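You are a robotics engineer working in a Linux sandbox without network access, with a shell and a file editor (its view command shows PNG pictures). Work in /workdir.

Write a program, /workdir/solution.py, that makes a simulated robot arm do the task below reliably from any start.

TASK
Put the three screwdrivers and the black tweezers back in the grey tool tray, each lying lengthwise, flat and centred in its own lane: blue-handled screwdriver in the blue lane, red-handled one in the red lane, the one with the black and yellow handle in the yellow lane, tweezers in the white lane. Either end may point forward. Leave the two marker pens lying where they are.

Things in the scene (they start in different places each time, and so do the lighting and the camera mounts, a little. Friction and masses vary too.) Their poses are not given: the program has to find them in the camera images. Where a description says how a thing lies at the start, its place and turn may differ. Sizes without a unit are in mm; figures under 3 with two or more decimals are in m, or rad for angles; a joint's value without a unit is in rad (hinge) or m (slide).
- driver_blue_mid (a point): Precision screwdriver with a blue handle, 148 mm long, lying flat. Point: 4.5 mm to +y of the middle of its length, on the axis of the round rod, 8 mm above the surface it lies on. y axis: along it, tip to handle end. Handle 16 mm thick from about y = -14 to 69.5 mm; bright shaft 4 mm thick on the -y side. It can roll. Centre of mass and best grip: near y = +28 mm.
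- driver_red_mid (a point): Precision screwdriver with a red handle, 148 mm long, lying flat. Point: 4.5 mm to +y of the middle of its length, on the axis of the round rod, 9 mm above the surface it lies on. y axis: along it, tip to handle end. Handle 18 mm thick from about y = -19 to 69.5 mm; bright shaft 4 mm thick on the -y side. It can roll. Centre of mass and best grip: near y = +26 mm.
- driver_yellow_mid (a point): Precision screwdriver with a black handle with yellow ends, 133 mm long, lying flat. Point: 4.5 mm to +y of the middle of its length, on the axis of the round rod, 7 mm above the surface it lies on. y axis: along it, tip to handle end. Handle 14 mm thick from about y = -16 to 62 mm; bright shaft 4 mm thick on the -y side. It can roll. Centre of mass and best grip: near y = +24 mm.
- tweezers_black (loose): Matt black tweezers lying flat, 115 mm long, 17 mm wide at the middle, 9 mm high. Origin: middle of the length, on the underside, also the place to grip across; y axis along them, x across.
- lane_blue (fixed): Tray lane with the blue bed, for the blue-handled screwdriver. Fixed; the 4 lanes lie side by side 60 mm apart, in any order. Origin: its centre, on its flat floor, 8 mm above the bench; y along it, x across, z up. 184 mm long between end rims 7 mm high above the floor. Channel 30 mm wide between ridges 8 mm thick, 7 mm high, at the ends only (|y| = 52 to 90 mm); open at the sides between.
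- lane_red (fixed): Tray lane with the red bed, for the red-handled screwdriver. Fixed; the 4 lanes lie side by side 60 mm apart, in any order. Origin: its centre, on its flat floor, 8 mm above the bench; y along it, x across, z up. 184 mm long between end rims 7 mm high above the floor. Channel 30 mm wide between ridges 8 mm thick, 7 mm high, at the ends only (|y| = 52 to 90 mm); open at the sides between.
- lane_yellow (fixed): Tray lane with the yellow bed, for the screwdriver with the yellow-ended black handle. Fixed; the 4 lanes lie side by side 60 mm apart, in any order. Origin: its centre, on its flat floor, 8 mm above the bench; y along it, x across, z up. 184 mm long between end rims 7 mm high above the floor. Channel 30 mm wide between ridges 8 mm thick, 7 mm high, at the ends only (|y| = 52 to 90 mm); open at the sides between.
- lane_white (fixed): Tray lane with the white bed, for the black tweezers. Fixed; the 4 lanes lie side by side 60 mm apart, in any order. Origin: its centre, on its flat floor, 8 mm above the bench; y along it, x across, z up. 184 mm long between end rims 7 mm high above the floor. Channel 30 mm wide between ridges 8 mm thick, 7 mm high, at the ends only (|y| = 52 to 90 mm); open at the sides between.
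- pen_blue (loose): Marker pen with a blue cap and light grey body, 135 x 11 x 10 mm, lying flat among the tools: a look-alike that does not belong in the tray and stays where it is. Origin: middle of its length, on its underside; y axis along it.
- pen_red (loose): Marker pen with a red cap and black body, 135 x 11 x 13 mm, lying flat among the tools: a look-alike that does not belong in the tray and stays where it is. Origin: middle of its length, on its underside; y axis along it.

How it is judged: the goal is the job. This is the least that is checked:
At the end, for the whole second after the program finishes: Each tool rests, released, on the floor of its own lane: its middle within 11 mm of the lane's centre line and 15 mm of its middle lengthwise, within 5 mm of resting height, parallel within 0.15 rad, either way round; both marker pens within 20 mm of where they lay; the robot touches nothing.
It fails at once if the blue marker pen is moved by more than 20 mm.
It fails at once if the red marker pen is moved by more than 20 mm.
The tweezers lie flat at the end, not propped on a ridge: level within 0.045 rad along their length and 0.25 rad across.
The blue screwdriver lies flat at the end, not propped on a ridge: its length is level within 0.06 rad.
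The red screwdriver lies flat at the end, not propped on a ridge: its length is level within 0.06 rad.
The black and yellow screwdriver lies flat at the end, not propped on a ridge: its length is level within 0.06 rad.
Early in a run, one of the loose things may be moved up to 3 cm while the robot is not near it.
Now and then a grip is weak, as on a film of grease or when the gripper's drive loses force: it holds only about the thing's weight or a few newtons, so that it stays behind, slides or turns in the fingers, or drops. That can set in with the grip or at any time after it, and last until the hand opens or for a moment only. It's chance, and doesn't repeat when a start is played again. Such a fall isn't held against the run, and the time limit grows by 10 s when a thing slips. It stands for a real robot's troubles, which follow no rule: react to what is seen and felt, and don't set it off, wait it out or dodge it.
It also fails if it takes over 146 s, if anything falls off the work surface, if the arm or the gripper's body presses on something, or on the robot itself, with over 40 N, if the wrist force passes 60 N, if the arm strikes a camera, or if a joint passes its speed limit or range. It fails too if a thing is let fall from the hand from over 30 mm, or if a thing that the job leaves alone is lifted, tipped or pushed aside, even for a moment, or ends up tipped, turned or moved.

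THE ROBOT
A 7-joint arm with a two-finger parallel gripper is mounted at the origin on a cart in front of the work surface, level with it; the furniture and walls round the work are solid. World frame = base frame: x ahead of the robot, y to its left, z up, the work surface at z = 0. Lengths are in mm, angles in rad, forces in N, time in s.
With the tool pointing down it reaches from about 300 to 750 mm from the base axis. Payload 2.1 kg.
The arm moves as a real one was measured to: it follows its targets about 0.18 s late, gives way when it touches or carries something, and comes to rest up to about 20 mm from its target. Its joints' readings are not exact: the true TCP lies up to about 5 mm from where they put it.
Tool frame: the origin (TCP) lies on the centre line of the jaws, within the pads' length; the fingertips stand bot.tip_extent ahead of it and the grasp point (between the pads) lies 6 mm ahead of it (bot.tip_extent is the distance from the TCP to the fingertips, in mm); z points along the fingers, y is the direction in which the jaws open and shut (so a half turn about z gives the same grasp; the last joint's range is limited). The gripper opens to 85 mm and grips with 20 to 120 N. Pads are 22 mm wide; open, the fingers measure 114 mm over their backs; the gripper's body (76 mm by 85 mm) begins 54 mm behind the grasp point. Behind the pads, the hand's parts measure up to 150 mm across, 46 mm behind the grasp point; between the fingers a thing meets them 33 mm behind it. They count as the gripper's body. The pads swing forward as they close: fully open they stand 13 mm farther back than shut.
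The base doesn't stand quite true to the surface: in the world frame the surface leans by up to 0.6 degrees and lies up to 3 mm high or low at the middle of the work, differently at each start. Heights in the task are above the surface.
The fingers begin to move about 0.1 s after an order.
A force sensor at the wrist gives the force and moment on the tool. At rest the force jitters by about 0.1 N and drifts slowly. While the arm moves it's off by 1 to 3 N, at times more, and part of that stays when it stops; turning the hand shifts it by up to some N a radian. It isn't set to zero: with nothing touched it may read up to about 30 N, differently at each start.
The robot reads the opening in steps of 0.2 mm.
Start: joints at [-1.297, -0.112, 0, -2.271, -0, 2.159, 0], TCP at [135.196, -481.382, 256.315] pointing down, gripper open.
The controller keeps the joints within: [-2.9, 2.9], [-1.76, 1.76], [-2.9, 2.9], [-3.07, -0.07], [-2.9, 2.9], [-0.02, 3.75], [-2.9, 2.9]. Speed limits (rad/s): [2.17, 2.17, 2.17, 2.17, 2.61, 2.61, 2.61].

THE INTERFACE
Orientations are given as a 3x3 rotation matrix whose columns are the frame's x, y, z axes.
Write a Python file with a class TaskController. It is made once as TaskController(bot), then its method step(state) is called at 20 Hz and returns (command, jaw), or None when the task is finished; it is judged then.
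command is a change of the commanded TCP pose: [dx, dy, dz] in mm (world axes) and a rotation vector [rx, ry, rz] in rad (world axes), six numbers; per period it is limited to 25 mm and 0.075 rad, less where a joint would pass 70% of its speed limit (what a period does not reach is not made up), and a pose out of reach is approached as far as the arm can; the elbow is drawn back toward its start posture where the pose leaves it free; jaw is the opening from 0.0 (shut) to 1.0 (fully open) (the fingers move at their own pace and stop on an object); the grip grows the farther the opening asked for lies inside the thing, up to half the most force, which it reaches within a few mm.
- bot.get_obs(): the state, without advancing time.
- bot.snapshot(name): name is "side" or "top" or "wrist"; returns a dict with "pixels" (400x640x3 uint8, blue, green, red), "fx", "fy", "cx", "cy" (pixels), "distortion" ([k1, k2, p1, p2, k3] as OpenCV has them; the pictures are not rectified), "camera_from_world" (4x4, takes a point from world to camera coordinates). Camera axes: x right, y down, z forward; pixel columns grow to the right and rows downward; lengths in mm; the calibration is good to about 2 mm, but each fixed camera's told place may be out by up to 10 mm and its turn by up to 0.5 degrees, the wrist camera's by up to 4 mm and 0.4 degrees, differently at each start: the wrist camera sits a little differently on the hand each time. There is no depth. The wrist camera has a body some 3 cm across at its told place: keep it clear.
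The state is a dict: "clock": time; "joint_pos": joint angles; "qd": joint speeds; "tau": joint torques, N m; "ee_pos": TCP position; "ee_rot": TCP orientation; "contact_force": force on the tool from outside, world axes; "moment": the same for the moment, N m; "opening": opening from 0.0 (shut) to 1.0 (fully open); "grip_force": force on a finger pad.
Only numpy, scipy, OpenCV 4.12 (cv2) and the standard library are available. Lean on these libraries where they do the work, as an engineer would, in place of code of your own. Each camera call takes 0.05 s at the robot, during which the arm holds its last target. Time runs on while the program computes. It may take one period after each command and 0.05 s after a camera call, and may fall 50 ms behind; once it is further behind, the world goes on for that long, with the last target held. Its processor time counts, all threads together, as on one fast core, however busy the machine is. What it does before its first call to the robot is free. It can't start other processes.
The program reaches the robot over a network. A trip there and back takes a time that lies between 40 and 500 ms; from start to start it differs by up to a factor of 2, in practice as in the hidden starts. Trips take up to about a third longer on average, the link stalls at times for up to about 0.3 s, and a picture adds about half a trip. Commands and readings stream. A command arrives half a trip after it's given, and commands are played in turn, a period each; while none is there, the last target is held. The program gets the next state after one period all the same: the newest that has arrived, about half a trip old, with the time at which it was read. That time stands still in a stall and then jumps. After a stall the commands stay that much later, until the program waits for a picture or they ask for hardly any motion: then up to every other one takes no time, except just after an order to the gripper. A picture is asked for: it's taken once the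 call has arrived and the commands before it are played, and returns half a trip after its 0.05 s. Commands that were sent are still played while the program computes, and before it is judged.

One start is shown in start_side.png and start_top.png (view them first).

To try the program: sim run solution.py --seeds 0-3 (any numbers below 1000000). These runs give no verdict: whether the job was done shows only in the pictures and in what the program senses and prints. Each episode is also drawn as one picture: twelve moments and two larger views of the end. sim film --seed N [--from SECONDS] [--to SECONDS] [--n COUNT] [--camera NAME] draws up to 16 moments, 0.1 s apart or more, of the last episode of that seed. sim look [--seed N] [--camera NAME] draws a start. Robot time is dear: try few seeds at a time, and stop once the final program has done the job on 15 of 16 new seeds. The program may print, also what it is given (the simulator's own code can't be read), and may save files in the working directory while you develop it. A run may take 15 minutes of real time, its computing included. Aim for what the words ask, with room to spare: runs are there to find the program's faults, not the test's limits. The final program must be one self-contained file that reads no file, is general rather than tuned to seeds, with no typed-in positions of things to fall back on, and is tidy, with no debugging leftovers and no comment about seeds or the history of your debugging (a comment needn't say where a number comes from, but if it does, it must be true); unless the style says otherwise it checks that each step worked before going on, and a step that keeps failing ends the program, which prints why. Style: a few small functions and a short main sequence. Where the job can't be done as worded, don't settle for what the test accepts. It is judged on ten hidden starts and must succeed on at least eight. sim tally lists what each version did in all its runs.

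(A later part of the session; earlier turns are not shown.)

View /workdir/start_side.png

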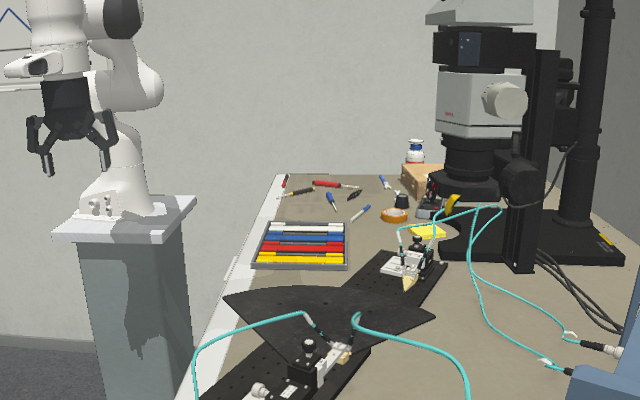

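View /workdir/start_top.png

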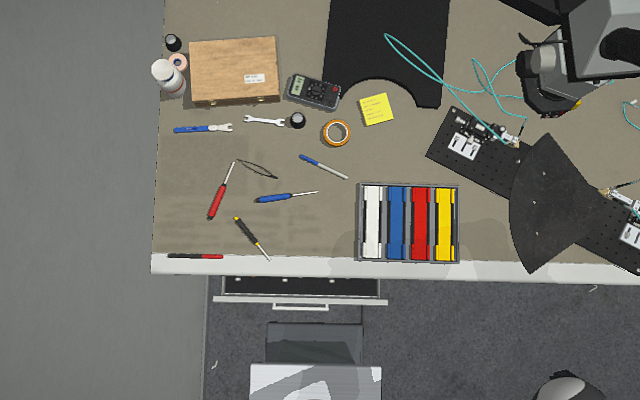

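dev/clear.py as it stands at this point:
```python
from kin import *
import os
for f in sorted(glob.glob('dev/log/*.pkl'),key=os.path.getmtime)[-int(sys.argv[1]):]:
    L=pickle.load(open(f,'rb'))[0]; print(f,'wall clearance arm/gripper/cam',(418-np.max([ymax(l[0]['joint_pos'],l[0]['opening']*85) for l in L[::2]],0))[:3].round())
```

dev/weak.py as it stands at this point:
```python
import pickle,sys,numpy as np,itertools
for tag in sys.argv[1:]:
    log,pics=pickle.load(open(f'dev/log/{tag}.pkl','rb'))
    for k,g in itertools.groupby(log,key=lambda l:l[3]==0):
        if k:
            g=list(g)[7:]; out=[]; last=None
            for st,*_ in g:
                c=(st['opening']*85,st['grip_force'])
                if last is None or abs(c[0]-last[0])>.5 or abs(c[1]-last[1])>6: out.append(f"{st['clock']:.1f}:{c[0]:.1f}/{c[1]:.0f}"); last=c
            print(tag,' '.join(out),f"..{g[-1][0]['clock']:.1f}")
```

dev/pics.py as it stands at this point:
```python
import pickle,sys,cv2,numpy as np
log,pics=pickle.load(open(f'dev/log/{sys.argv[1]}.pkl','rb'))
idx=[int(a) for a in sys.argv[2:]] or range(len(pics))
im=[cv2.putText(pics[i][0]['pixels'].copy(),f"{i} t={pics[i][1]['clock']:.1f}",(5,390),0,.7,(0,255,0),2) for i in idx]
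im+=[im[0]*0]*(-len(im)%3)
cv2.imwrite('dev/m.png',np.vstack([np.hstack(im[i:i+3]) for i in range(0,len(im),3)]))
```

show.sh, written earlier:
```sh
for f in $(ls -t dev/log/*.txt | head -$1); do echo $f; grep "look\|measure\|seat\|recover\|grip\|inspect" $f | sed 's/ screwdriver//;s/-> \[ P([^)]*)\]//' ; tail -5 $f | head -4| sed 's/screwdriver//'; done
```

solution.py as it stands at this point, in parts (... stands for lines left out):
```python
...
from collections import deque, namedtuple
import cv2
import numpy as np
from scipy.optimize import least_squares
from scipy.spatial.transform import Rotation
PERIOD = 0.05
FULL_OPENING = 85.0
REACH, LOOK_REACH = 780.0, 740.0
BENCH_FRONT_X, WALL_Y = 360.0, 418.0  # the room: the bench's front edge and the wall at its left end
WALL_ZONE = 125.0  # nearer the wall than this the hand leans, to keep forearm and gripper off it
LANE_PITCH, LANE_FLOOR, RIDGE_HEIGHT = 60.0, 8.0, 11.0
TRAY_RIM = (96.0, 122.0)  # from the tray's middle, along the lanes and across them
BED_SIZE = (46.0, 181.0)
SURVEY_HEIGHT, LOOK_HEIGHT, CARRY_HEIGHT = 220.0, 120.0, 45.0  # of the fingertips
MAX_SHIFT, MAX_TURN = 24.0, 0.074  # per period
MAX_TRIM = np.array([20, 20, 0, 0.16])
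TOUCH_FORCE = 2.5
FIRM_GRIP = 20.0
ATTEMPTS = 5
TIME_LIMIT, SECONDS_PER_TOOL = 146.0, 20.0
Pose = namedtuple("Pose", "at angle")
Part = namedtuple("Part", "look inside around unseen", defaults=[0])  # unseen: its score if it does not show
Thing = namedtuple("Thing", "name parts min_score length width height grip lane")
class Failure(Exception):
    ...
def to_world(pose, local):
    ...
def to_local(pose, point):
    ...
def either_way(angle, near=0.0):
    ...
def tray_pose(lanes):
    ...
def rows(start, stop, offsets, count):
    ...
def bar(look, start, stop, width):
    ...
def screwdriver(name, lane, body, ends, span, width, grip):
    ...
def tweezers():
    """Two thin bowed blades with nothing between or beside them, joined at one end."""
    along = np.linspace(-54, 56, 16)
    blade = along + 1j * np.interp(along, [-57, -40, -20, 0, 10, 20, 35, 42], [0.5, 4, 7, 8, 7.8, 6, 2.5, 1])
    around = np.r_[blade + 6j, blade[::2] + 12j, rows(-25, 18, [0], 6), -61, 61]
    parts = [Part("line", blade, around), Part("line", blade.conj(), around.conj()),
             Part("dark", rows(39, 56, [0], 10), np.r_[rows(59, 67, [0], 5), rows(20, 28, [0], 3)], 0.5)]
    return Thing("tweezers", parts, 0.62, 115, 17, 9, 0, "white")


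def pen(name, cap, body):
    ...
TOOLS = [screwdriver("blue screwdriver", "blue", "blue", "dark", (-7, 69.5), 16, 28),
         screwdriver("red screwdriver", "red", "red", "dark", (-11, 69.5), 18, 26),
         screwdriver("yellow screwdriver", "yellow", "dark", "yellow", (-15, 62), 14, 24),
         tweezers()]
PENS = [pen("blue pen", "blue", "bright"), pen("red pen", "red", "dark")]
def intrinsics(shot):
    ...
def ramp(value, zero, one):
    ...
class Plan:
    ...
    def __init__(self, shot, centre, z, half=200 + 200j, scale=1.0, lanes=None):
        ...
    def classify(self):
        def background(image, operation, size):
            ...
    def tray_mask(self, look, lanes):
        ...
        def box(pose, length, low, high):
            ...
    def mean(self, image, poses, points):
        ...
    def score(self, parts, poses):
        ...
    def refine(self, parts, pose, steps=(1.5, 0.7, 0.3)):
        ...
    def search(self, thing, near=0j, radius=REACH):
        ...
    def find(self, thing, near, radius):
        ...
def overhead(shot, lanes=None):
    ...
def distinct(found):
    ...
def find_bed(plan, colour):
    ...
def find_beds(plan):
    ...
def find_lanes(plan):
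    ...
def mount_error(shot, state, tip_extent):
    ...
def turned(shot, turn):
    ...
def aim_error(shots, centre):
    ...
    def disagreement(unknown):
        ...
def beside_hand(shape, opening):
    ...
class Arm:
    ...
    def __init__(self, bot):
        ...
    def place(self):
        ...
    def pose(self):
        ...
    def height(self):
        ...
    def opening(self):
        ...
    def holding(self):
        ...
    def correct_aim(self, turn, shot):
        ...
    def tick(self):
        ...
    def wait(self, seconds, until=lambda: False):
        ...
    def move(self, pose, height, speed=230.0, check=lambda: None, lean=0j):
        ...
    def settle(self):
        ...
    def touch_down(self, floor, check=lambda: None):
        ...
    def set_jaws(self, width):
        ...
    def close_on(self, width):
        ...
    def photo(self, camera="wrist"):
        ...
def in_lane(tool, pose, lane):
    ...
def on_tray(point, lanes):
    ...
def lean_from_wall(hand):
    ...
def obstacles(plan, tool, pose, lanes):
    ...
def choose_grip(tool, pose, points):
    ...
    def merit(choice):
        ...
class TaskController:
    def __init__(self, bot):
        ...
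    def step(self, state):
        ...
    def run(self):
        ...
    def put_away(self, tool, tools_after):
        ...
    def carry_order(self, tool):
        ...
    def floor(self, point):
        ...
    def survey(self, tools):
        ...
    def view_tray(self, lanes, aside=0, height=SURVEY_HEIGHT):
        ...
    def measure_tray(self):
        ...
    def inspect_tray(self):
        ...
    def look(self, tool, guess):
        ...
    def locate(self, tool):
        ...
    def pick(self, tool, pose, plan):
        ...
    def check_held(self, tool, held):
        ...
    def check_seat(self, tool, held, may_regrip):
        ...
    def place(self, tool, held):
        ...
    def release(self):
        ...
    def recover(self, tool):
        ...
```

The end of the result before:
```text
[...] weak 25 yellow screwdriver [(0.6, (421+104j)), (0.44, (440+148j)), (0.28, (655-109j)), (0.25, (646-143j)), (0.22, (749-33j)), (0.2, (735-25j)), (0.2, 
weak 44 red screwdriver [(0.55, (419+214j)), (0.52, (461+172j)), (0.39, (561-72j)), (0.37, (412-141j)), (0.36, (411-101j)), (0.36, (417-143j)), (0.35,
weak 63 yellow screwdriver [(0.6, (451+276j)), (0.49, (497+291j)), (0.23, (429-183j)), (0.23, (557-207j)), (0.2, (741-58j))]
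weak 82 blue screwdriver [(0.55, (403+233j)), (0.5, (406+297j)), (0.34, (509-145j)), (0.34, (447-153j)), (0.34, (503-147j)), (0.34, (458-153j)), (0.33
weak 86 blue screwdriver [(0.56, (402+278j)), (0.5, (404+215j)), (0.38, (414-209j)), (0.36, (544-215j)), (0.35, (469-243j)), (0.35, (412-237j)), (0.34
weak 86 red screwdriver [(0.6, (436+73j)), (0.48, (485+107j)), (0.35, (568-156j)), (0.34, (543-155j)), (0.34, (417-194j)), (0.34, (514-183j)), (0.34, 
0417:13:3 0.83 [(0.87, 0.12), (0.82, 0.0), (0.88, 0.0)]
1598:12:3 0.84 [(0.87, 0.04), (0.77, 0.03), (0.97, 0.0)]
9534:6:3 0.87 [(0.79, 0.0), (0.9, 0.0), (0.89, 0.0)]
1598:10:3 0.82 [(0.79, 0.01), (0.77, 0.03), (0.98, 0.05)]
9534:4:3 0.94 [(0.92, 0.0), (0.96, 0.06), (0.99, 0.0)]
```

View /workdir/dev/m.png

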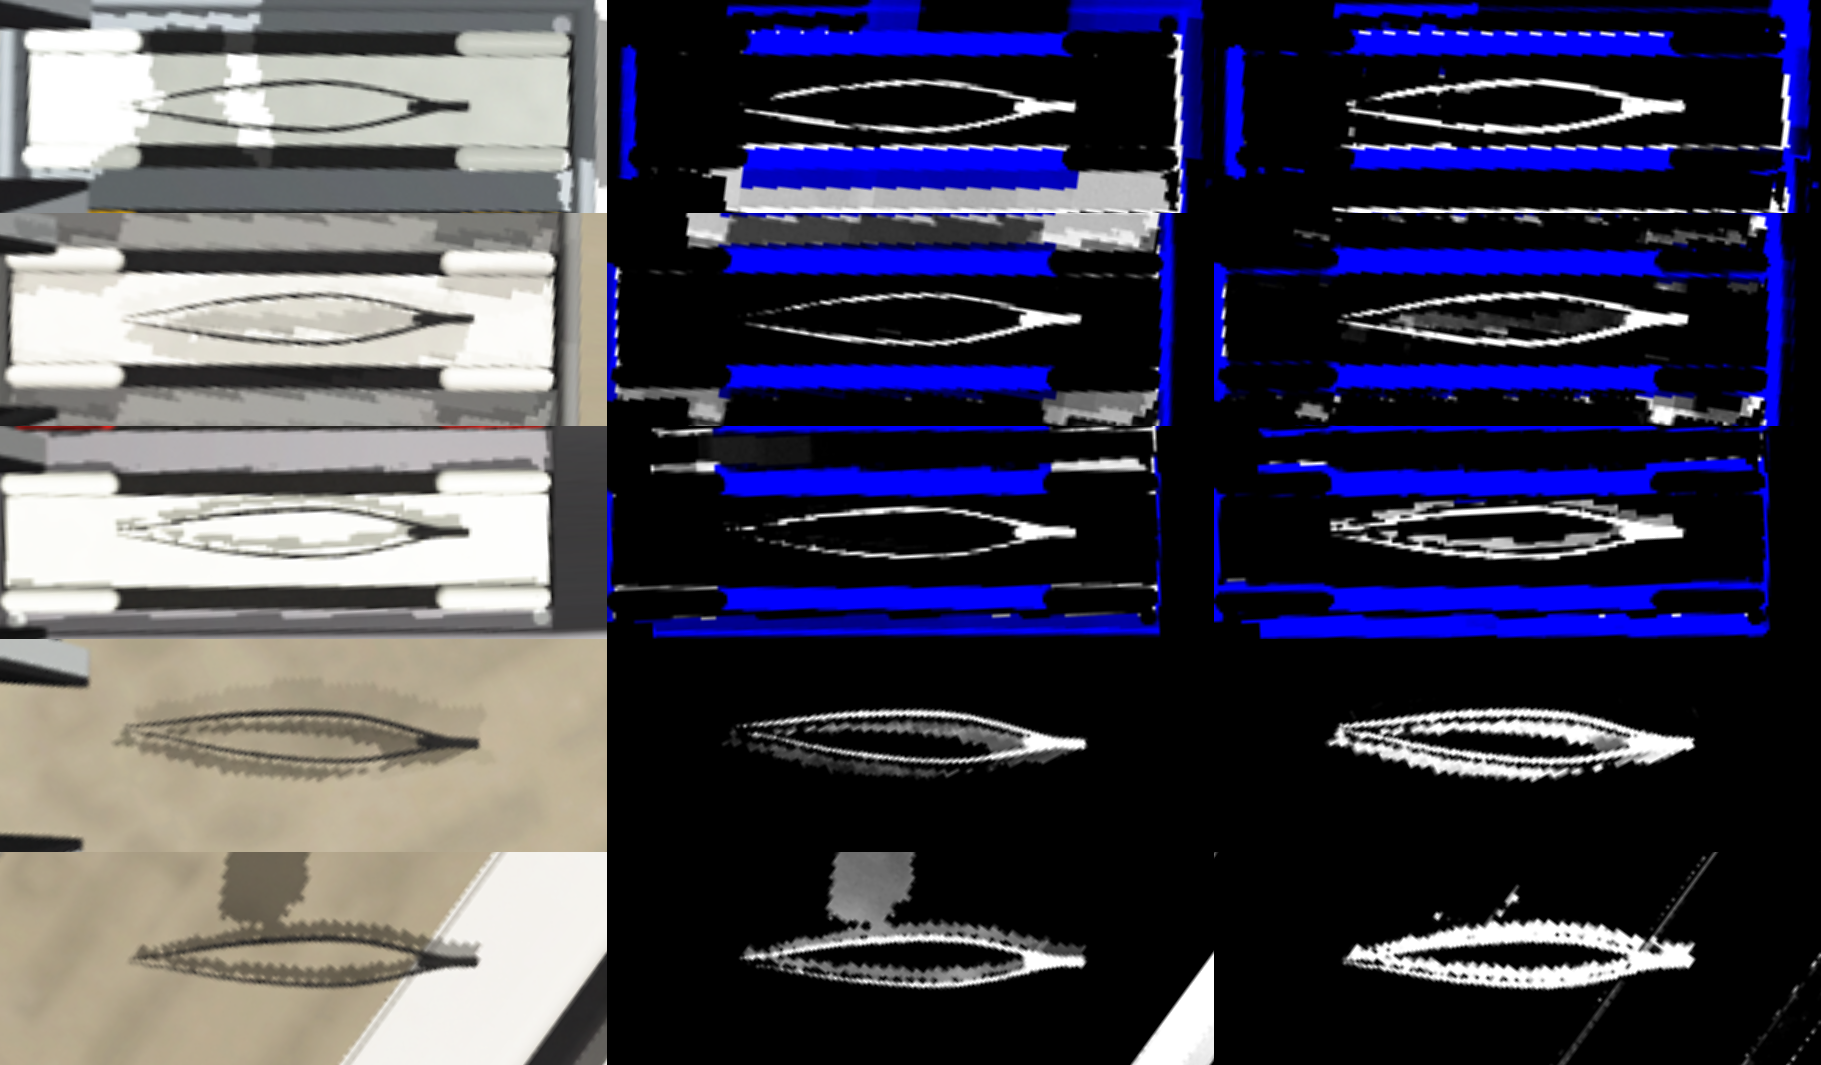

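```bash
cd /workdir; sed -i 's/parts, 0.62, 115/parts, 0.67, 115/' solution.py; python3 dev/mk.py; sim run dev/run.py --seeds 43,88,89,78; sh dev/show.sh 4 | grep -v "grip .*\[\(26 34\|28 32\|24 30\|0 33\)" | cut -c1-150; PYTHONPATH=dev python3 dev/clear.py 4
```

```text
seed 43: ran (105.99 s, 3.25 s of it while the program computed)
  peaks (forces smoothed over 0.04 s; joint_speed as a share of its limit): {'wrist_N': 11.85, 'joint_speed': 0.25}
  printed:
    dev/log/3240
    All four tools lie in their lanes.
seed 88: ran (62.83 s, 3.21 s of it while the program computed)
  peaks (forces smoothed over 0.04 s; joint_speed as a share of its limit): {'wrist_N': 16.97, 'joint_speed': 0.39}
  printed:
    dev/log/9132
    tweezers: the fingers did not close on it.
    tweezers: the fingers did not close on it.
    tweezers: the fingers did not close on it.
    tweezers: the fingers did not close on it.
    Stopped: the tweezers could not be put away in 5 tries.
seed 89: ran (86.28 s, 2.58 s of it while the program computed)
  peaks (forces smoothed over 0.04 s; joint_speed as a share of its limit): {'wrist_N': 15.31, 'joint_speed': 0.33}
  printed:
    dev/log/1469
    All four tools lie in their lanes.
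seed 78: ran (100.02 s, 2.92 s of it while the program computed)
  peaks (forces smoothed over 0.04 s; joint_speed as a share of its limit): {'wrist_N': 15.74, 'joint_speed': 0.45}
  printed:
    dev/log/0655
    All four tools lie in their lanes.
seed 43 drawn, picture: /workdir/pics/film_32_43.png
seed 78 drawn, picture: /workdir/pics/film_32_78.png
seed 88 drawn, picture: /workdir/pics/film_32_88.png
seed 89 drawn, picture: /workdir/pics/film_32_89.png
4 run
dev/log/3240.txt
   7.9 measure_tray 7.3s [] ->  aim [ 19.41  -8.45 -25.3 ] mount [-1.48 -3.16  0.  ] bench 7.7
  10.1 look 2.2s [red P(489.1,-12.3,3.810)]  LANE P(29.3,324.0,0.567)
  15.3 close_on 0.5s [18] ->  err 1.5-2.6j h 5.2 yaw 0.002 tilt [-4.38  4.15] trim [ 9.3  -1.63  0.    0.02] open 15.6 F 59
  16.9 check_seat 0.8s [red P(24.5,0.0,3.142) 1] -> P(25.0,0.0,3.142) [0.544 0.435]
  25.5 look 1.9s [red P(493.4,-341.3,3.231)]  LANE P(0.6,-0.6,-0.013)
  29.2 look 3.7s [blue P(547.4,197.7,0.438)]  LANE P(105.4,448.2,0.338)
  34.2 close_on 0.5s [16] ->  err -0.6-3.1j h 5.4 yaw -0.001 tilt [ -2.46 -10.74] trim [3.18 2.55 0.   0.01] open 13.6 F 59
  35.7 check_seat 0.7s [blue P(-27.4,0.0,-0.000) 1] -> P(-28.1,0.0,-0.000) [0.646 -0.767]
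  45.6 look 1.8s [blue P(488.1,-281.8,0.095)]  LANE P(0.0,0.3,-0.014)
  49.6 look 4.0s [tweezers P(474.5,378.2,3.246)]  LANE P(55.1,593.6,0.013)
  56.5 close_on 1.5s [17] ->  err 0.1+0.5j h 12.8 yaw -0.001 tilt [-212.24  343.54] trim [ 0.3   5.28  0.   -0.06] open 1.7 F 48
  58.1 check_seat 0.7s [tweezers P(-0.1,7.6,3.142) 1] -> P(-3.7,7.6,3.142) [0.68 -3.55]
  67.9 look 2.2s [tweezers P(482.9,-222.0,3.233)]  LANE P(-0.7,-5.4,0.116)
  73.4 close_on 0.6s [17] ->  err 0.1-1.9j h 14.1 yaw -0.002 tilt [-7.74 -8.47] trim [ 3.4  -0.51  0.    0.01] open 14.4 F 59
  74.9 check_seat 0.7s [tweezers P(-0.1,0.0,3.142) 1] -> P(0.7,0.0,3.142) [0.609 0.777]
  82.1 look 1.7s [tweezers P(480.6,-220.1,3.229)]  LANE P(-2.2,2.1,-0.012)
  86.3 look 4.2s [yellow P(561.0,278.8,3.949)]  LANE P(128.3,426.5,0.705)
  91.2 close_on 0.5s [14] ->  err -1.1-2.7j h 5.0 yaw -0.001 tilt [-1.27 -9.07] trim [3.63 3.27 0.   0.01] open 11.4 F 59
  92.6 check_seat 0.5s [yellow P(25.1,0.0,3.142) 1] -> P(29.3,0.0,3.142) [0.572 4.2]
 102.1 look 2.0s [yellow P(475.1,-160.6,3.228)]  LANE P(-7.0,1.3,-0.007)
 104.4 inspect_tray 2.2s [] -> [] 
 104.4    search blue  [0.805 P(487.8,-280.8,0.068)] 2nd 0.528 rel -0.3+0.4j
 104.4    search red  [0.794 P(493.8,-341.3,3.210)] 2nd 0.527 rel 0.4-0.4j
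 104.4    search yellow  [0.806 P(470.5,-161.5,3.218)] 2nd 0.584 rel -6.9+0.8j
 104.4    search tweezers [0.928 P(480.8,-219.9,3.219)] 2nd 0.56 rel -1.9+1.7j
dev/log/0655.txt
   7.8 measure_tray 7.2s [] ->  aim [ 11.73 -13.53 -33.11] mount [1.32 1.57 0.  ] bench 1.2
  10.1 look 2.3s [tweezers P(582.5,112.0,5.785)]  LANE P(104.0,380.1,-0.600)
  14.9 close_on 0.5s [17] ->  err 1.8+2.3j h 4.2 yaw -0.005 tilt [-3.97 -6.32] trim [ 9.23  4.33  0.   -0.02] open 14.4 F 60
  16.5 check_seat 0.7s [tweezers P(-1.8,0.0,6.283) 1] -> P(-5.3,0.0,6.283) [0.712 -3.45]
  25.0 look 1.6s [tweezers P(510.0,-279.3,6.374)]  LANE P(0.6,0.5,-0.016)
  29.5 look 4.5s [blue P(634.9,357.1,0.198)]  LANE P(192.9,580.7,0.108)
  35.9 close_on 1.4s [16] ->  err 0.8-2.8j h 12.9 yaw -0.009 tilt [-222.49  388.71] trim [-2.89  1.16  0.   -0.06] open 12.9 F 58
  37.6 check_seat 0.9s [blue P(-28.8,0.0,0.000) 1] -> P(-34.7,0.0,0.000) [0.554 -5.89]
  48.0 look 2.1s [blue P(501.6,-218.7,0.096)]  LANE P(-1.3,-0.8,0.070)
  53.4 close_on 0.5s [16] ->  err 0.2+1.3j h 9.1 yaw 0.002 tilt [-11.2   -6.79] trim [ 3.44 -0.37  0.    0.01] open 13.6 F 59
  54.8 check_seat 0.6s [blue P(-28.2,0.0,-0.000) 1] -> P(-28.1,0.0,-0.000) [0.633 0.15]
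  61.0 look 1.6s [blue P(501.3,-218.6,0.090)]  LANE P(-2.5,1.4,-0.002)
  63.5 look 2.5s [yellow P(587.6,-9.1,3.189)]  LANE P(95.6,141.6,-0.052)
  68.7 close_on 0.6s [14] ->  err -0.4-0.9j h 2.6 yaw -0.001 tilt [-5.8 -0.6] trim [ 3.68  1.86  0.   -0.02] open 11.4 F 59
  70.2 check_seat 0.7s [yellow P(24.4,0.0,3.142) 1] -> P(24.3,0.0,3.142) [0.583 -0.118]
  77.7 look 1.7s [yellow P(496.0,-158.5,3.232)]  LANE P(-3.5,1.3,-0.003)
  81.6 look 3.9s [red P(509.5,299.7,2.675)]  LANE P(49.4,393.3,-0.566)
  86.3 close_on 0.6s [18] ->  err -0.2-2.4j h 5.8 yaw -0.007 tilt [-6.67 35.56] trim [ 2.08  4.45  0.   -0.02] open 15.6 F 58
  87.8 check_seat 0.7s [red P(26.2,0.0,3.142) 1] -> P(24.0,0.0,3.142) [0.521 -2.21]
  96.8 look 1.9s [red P(492.0,-99.8,3.238)]  LANE P(-4.4,0.2,0.008)
  98.4 inspect_tray 1.6s [] -> [] 
  98.4    search blue  [0.798 P(501.2,-218.4,0.092)] 2nd 0.492 rel -3.0+1.3j
  98.4    search red  [0.791 P(488.9,-100.4,3.237)] 2nd 0.525 rel -4.6-0.1j
  98.4    search yellow  [0.791 P(494.8,-158.8,3.227)] 2nd 0.555 rel -4.0+1.2j
  98.4    search tweezers [0.991 P(508.7,-278.2,0.072)] 2nd 0.547 rel -0.9+1.0j
dev/log/1469.txt
   7.9 measure_tray 7.3s [] ->  aim [  1.41 -13.01 -29.95] mount [-1.46  3.51  0.  ] bench 5.0
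  10.9 look 3.1s [red P(508.5,263.5,3.816)]  LANE P(-94.0,514.2,0.815)
  15.9 close_on 0.5s [18] ->  err 2.3+0.6j h 7.3 yaw 0.001 tilt [-1.98 -6.43] trim [8.21 5.73 0.   0.01] open 15.6 F 59
  17.3 check_seat 0.6s [red P(23.7,0.0,3.142) 1] -> P(21.4,0.0,3.142) [0.535 -2.28]
  26.6 look 1.7s [red P(526.2,-260.3,2.996)]  LANE P(0.1,-0.3,0.011)
  30.4 look 3.8s [tweezers P(555.2,360.5,5.684)]  LANE P(-58.4,555.5,-0.444)
  36.6 close_on 1.6s [17] ->  err 0.9-1.1j h 11.4 yaw -0.001 tilt [-150.94  223.9 ] trim [ 7.41  9.33  0.   -0.02] open 14.1 F 59
  38.1 check_seat 0.7s [tweezers P(-0.9,0.0,6.283) 1] -> P(-4.2,0.0,6.283) [0.623 -3.31]
  47.8 look 2.2s [tweezers P(536.1,-201.2,6.130)]  LANE P(1.1,1.2,0.045)
  51.0 look 3.1s [blue P(627.5,79.6,6.127)]  LANE P(52.1,228.7,0.002)
  55.9 close_on 0.5s [16] ->  err 1.9+1.7j h 6.5 yaw -0.001 tilt [-6.61 -1.86] trim [ 9.37  3.43  0.   -0.02] open 13.6 F 59
  57.4 check_seat 0.7s [blue P(-29.9,0.0,6.283) 1] -> P(-30.5,0.0,6.283) [0.643 -0.568]
  66.2 look 1.8s [blue P(540.5,-140.3,6.128)]  LANE P(-4.6,0.7,0.002)
  68.9 look 2.7s [yellow P(538.0,168.9,3.667)]  LANE P(-33.5,267.3,0.672)
  73.6 close_on 0.5s [14] ->  err -0.1+2.1j h 6.8 yaw 0.001 tilt [-4.98 -5.77] trim [3.12 2.43 0.   0.01] open 11.4 F 59
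  75.1 check_seat 0.6s [yellow P(24.1,0.0,3.142) 1] -> P(24.1,0.0,3.142) [0.537 -0.0665]
  83.2 look 1.9s [yellow P(551.8,-81.9,2.986)]  LANE P(-2.9,-0.3,-0.011)
  84.7 inspect_tray 1.5s [] -> [] 
  84.7    search blue  [0.786 P(540.3,-140.4,6.129)] 2nd 0.52 rel -4.4+0.3j
  84.7    search red  [0.799 P(525.5,-260.0,2.993)] 2nd 0.486 rel -0.6-0.1j
  84.7    search yellow  [0.803 P(551.2,-82.0,2.967)] 2nd 0.573 rel -2.7-0.3j
  84.7    search tweezers [0.939 P(535.7,-199.6,6.174)] 2nd 0 rel 0.2+1.2j
dev/log/9132.txt
   8.5 measure_tray 7.8s [] ->  aim [  6.22 -14.39 -24.34] mount [-1.25 -1.87  0.  ] bench 3.9
  11.4 look 2.9s [tweezers P(485.6,366.4,5.768)]  LANE P(-58.2,650.4,-0.562)
  18.3 close_on 1.4s [17] ->  err 0.8-1.1j h 9.9 yaw -0.008 tilt [-191.48  288.35] trim [ 6.95  9.59  0.   -0.06] open 14.1 F 58
  19.9 check_seat 0.8s [tweezers P(-0.8,0.0,6.283) 1] -> P(-3.1,0.0,6.283) [0.622 -2.36]
  30.9 look 2.5s [tweezers P(548.5,-281.5,6.329)]  LANE P(3.5,0.3,0.089)
  30.9 grip tweezers [0 25]
  36.1 close_on 0.7s [17] ->  err 0.7-0.2j h 12.3 yaw 0.002 tilt [-8.34 -6.21] trim [ 7.35 -3.07  0.    0.01] open 0.0 F 0
  37.1 recover 1.0s [tweezers] ->  
  38.7 look 1.5s [tweezers P(550.8,-280.3,0.131)]  LANE P(4.2,6.0,0.050)
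  43.7 close_on 0.6s [17] ->  err 0.8+3.6j h 16.8 yaw -0.000 tilt [-10.62   4.13] trim [ 3.75  1.54  0.   -0.02] open 0.0 F 0
  44.7 recover 1.0s [tweezers] ->  
  46.1 look 1.4s [tweezers P(551.3,-274.5,0.093)]  LANE P(1.5,6.1,0.049)
  51.1 close_on 0.6s [17] ->  err -0.4+0.7j h 16.6 yaw -0.000 tilt [-7.99  5.96] trim [ 1.62 -3.79  0.    0.02] open 0.0 F 0
  52.1 recover 1.0s [tweezers] ->  
  53.5 look 1.4s [tweezers P(548.6,-274.6,0.091)]  LANE P(6.3,6.4,0.049)
  58.6 close_on 0.6s [17] ->  err -0.5+0.5j h 16.6 yaw -0.002 tilt [-8.06  6.33] trim [ 1.6  -2.93  0.   -0.01] open 0.0 F 0
  59.6 recover 1.0s [tweezers] ->  
  61.1 look 1.5s [tweezers P(553.4,-274.1,0.091)]  LANE P(4.4,6.2,0.051)
  58.6 close_on 0.6s [17] ->  err -0.5+0.5j h 16.6 yaw -0.002 tilt [-8.06  6.33] trim [ 1.6  -2.93  0.   -0.01] open 0.0 F 0
  59.6 recover 1.0s [tweezers] ->  
  61.1 photo 1.0s [] ->  #10
  61.1    search tweezers [0.771 P(551.5,-274.3,0.093)] 2nd 0.489 rel 4.4+6.2j
dev/log/9132.pkl wall clearance arm/gripper/cam [20. 12. 35.]
dev/log/1469.pkl wall clearance arm/gripper/cam [20. 18. 31.]
dev/log/0655.pkl wall clearance arm/gripper/cam [30.  4. 61.]
dev/log/3240.pkl wall clearance arm/gripper/cam [24.  7. 78.]
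```

```bash
cd /workdir; sed -n '/19.9 check/,/46.1 look/p' dev/log/9132.txt | cut -c1-170; grep -A3 "29.5 look" dev/log/0655.txt|cut -c1-170; python3 dev/weak.py 9132; p=$(sim film --seed 88 --from 34.6 --to 36.6 --n 9 --camera wrist | cut -d' ' -f2); cp $p dev/m2.png; python3 dev/pics.py 9132 4 5 6 7 8 9; mv dev/m.png dev/a.png; python3 dev/pics.py 0655 7 8 9; mv dev/m.png dev/b.png; python3 dev/pics.py 3240 11 12 16;python3 -c "
import cv2,numpy as np
cv2.imwrite('dev/m.png',np.vstack([cv2.imread(f'dev/{x}.png') for x in 'abm']))"
```

View /workdir/dev/m2.png

View /workdir/dev/m.png

```text
  19.9 check_seat 0.8s [tweezers P(-0.8,0.0,6.283) 1] -> P(-3.1,0.0,6.283) [0.622 -2.36]
  27.1 touch_down 2.9s [11.9 ] ->  err 1.0-0.8j h 7.3 yaw 0.004 tilt [-323.37  -18.27] trim [ 1.02 -3.38  0.    0.02] open 14.1 F 58
  30.9 photo 0.9s [] ->  #6
  30.9    search tweezers [0.832 P(550.8,-280.3,0.131)] 2nd 0.516 rel 3.5+0.3j
  30.9 look 2.5s [tweezers P(548.5,-281.5,6.329)] -> [ P(550.8,-280.3,0.131)] LANE P(3.5,0.3,0.089)
  30.9 grip tweezers [0 25]
  35.4 touch_down 3.4s [11.9] ->  err -2.5+1.6j h 9.9 yaw 0.003 tilt [-15.04  -4.76] trim [ 7.35 -3.07  0.    0.01] open 25.0 F 2
  36.1 close_on 0.7s [17] ->  err 0.7-0.2j h 12.3 yaw 0.002 tilt [-8.34 -6.21] trim [ 7.35 -3.07  0.    0.01] open 0.0 F 0
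  37.1 recover 1.0s [tweezers] ->  
  38.7 photo 0.9s [] ->  #7
  38.7    search tweezers [0.777 P(551.3,-274.5,0.093)] 2nd 0.468 rel 4.2+6.0j
  38.7 look 1.5s [tweezers P(550.8,-280.3,0.131)] -> [ P(551.3,-274.5,0.093)] LANE P(4.2,6.0,0.050)
  38.7 grip tweezers [0 33]
  43.0 touch_down 3.2s [11.9] ->  err -1.0-0.2j h 15.8 yaw -0.001 tilt [-11.98  -0.62] trim [ 3.75  1.54  0.   -0.02] open 33.0 F 2
  43.7 close_on 0.6s [17] ->  err 0.8+3.6j h 16.8 yaw -0.000 tilt [-10.62   4.13] trim [ 3.75  1.54  0.   -0.02] open 0.0 F 0
  44.7 recover 1.0s [tweezers] ->  
  46.1 photo 0.8s [] ->  #8
  46.1    search tweezers [0.732 P(548.6,-274.6,0.091)] 2nd 0.489 rel 1.5+6.1j
  46.1 look 1.4s [tweezers P(551.3,-274.5,0.093)] -> [ P(548.6,-274.6,0.091)] LANE P(1.5,6.1,0.049)
  29.5 look 4.5s [blue screwdriver P(634.9,357.1,0.198)] -> [ P(644.0,376.4,0.198)] LANE P(192.9,580.7,0.108)
  29.5    search blue pen [0.698 P(623.7,371.7,0.232)] 2nd 0.595
  29.5 grip blue screwdriver [28 32]
  34.4 touch_down 2.6s [1.16] ->  err 0.8+0.5j h 14.1 yaw -0.005 tilt [-221.7   386.61] trim [-2.89  1.16  0.   -0.06] open 26.0 F 2
9132 18.2:14.1/58 ..27.1
9132 35.7:25.0/3 35.8:21.6/3 35.8:14.4/23 35.9:6.9/0 35.9:0.5/0 ..37.1
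9132 43.4:6.2/0 43.4:0.5/0 ..44.6
9132 50.8:6.2/0 50.9:0.5/0 ..52.0
9132 58.3:6.2/0 58.3:0.5/0 ..59.5
```

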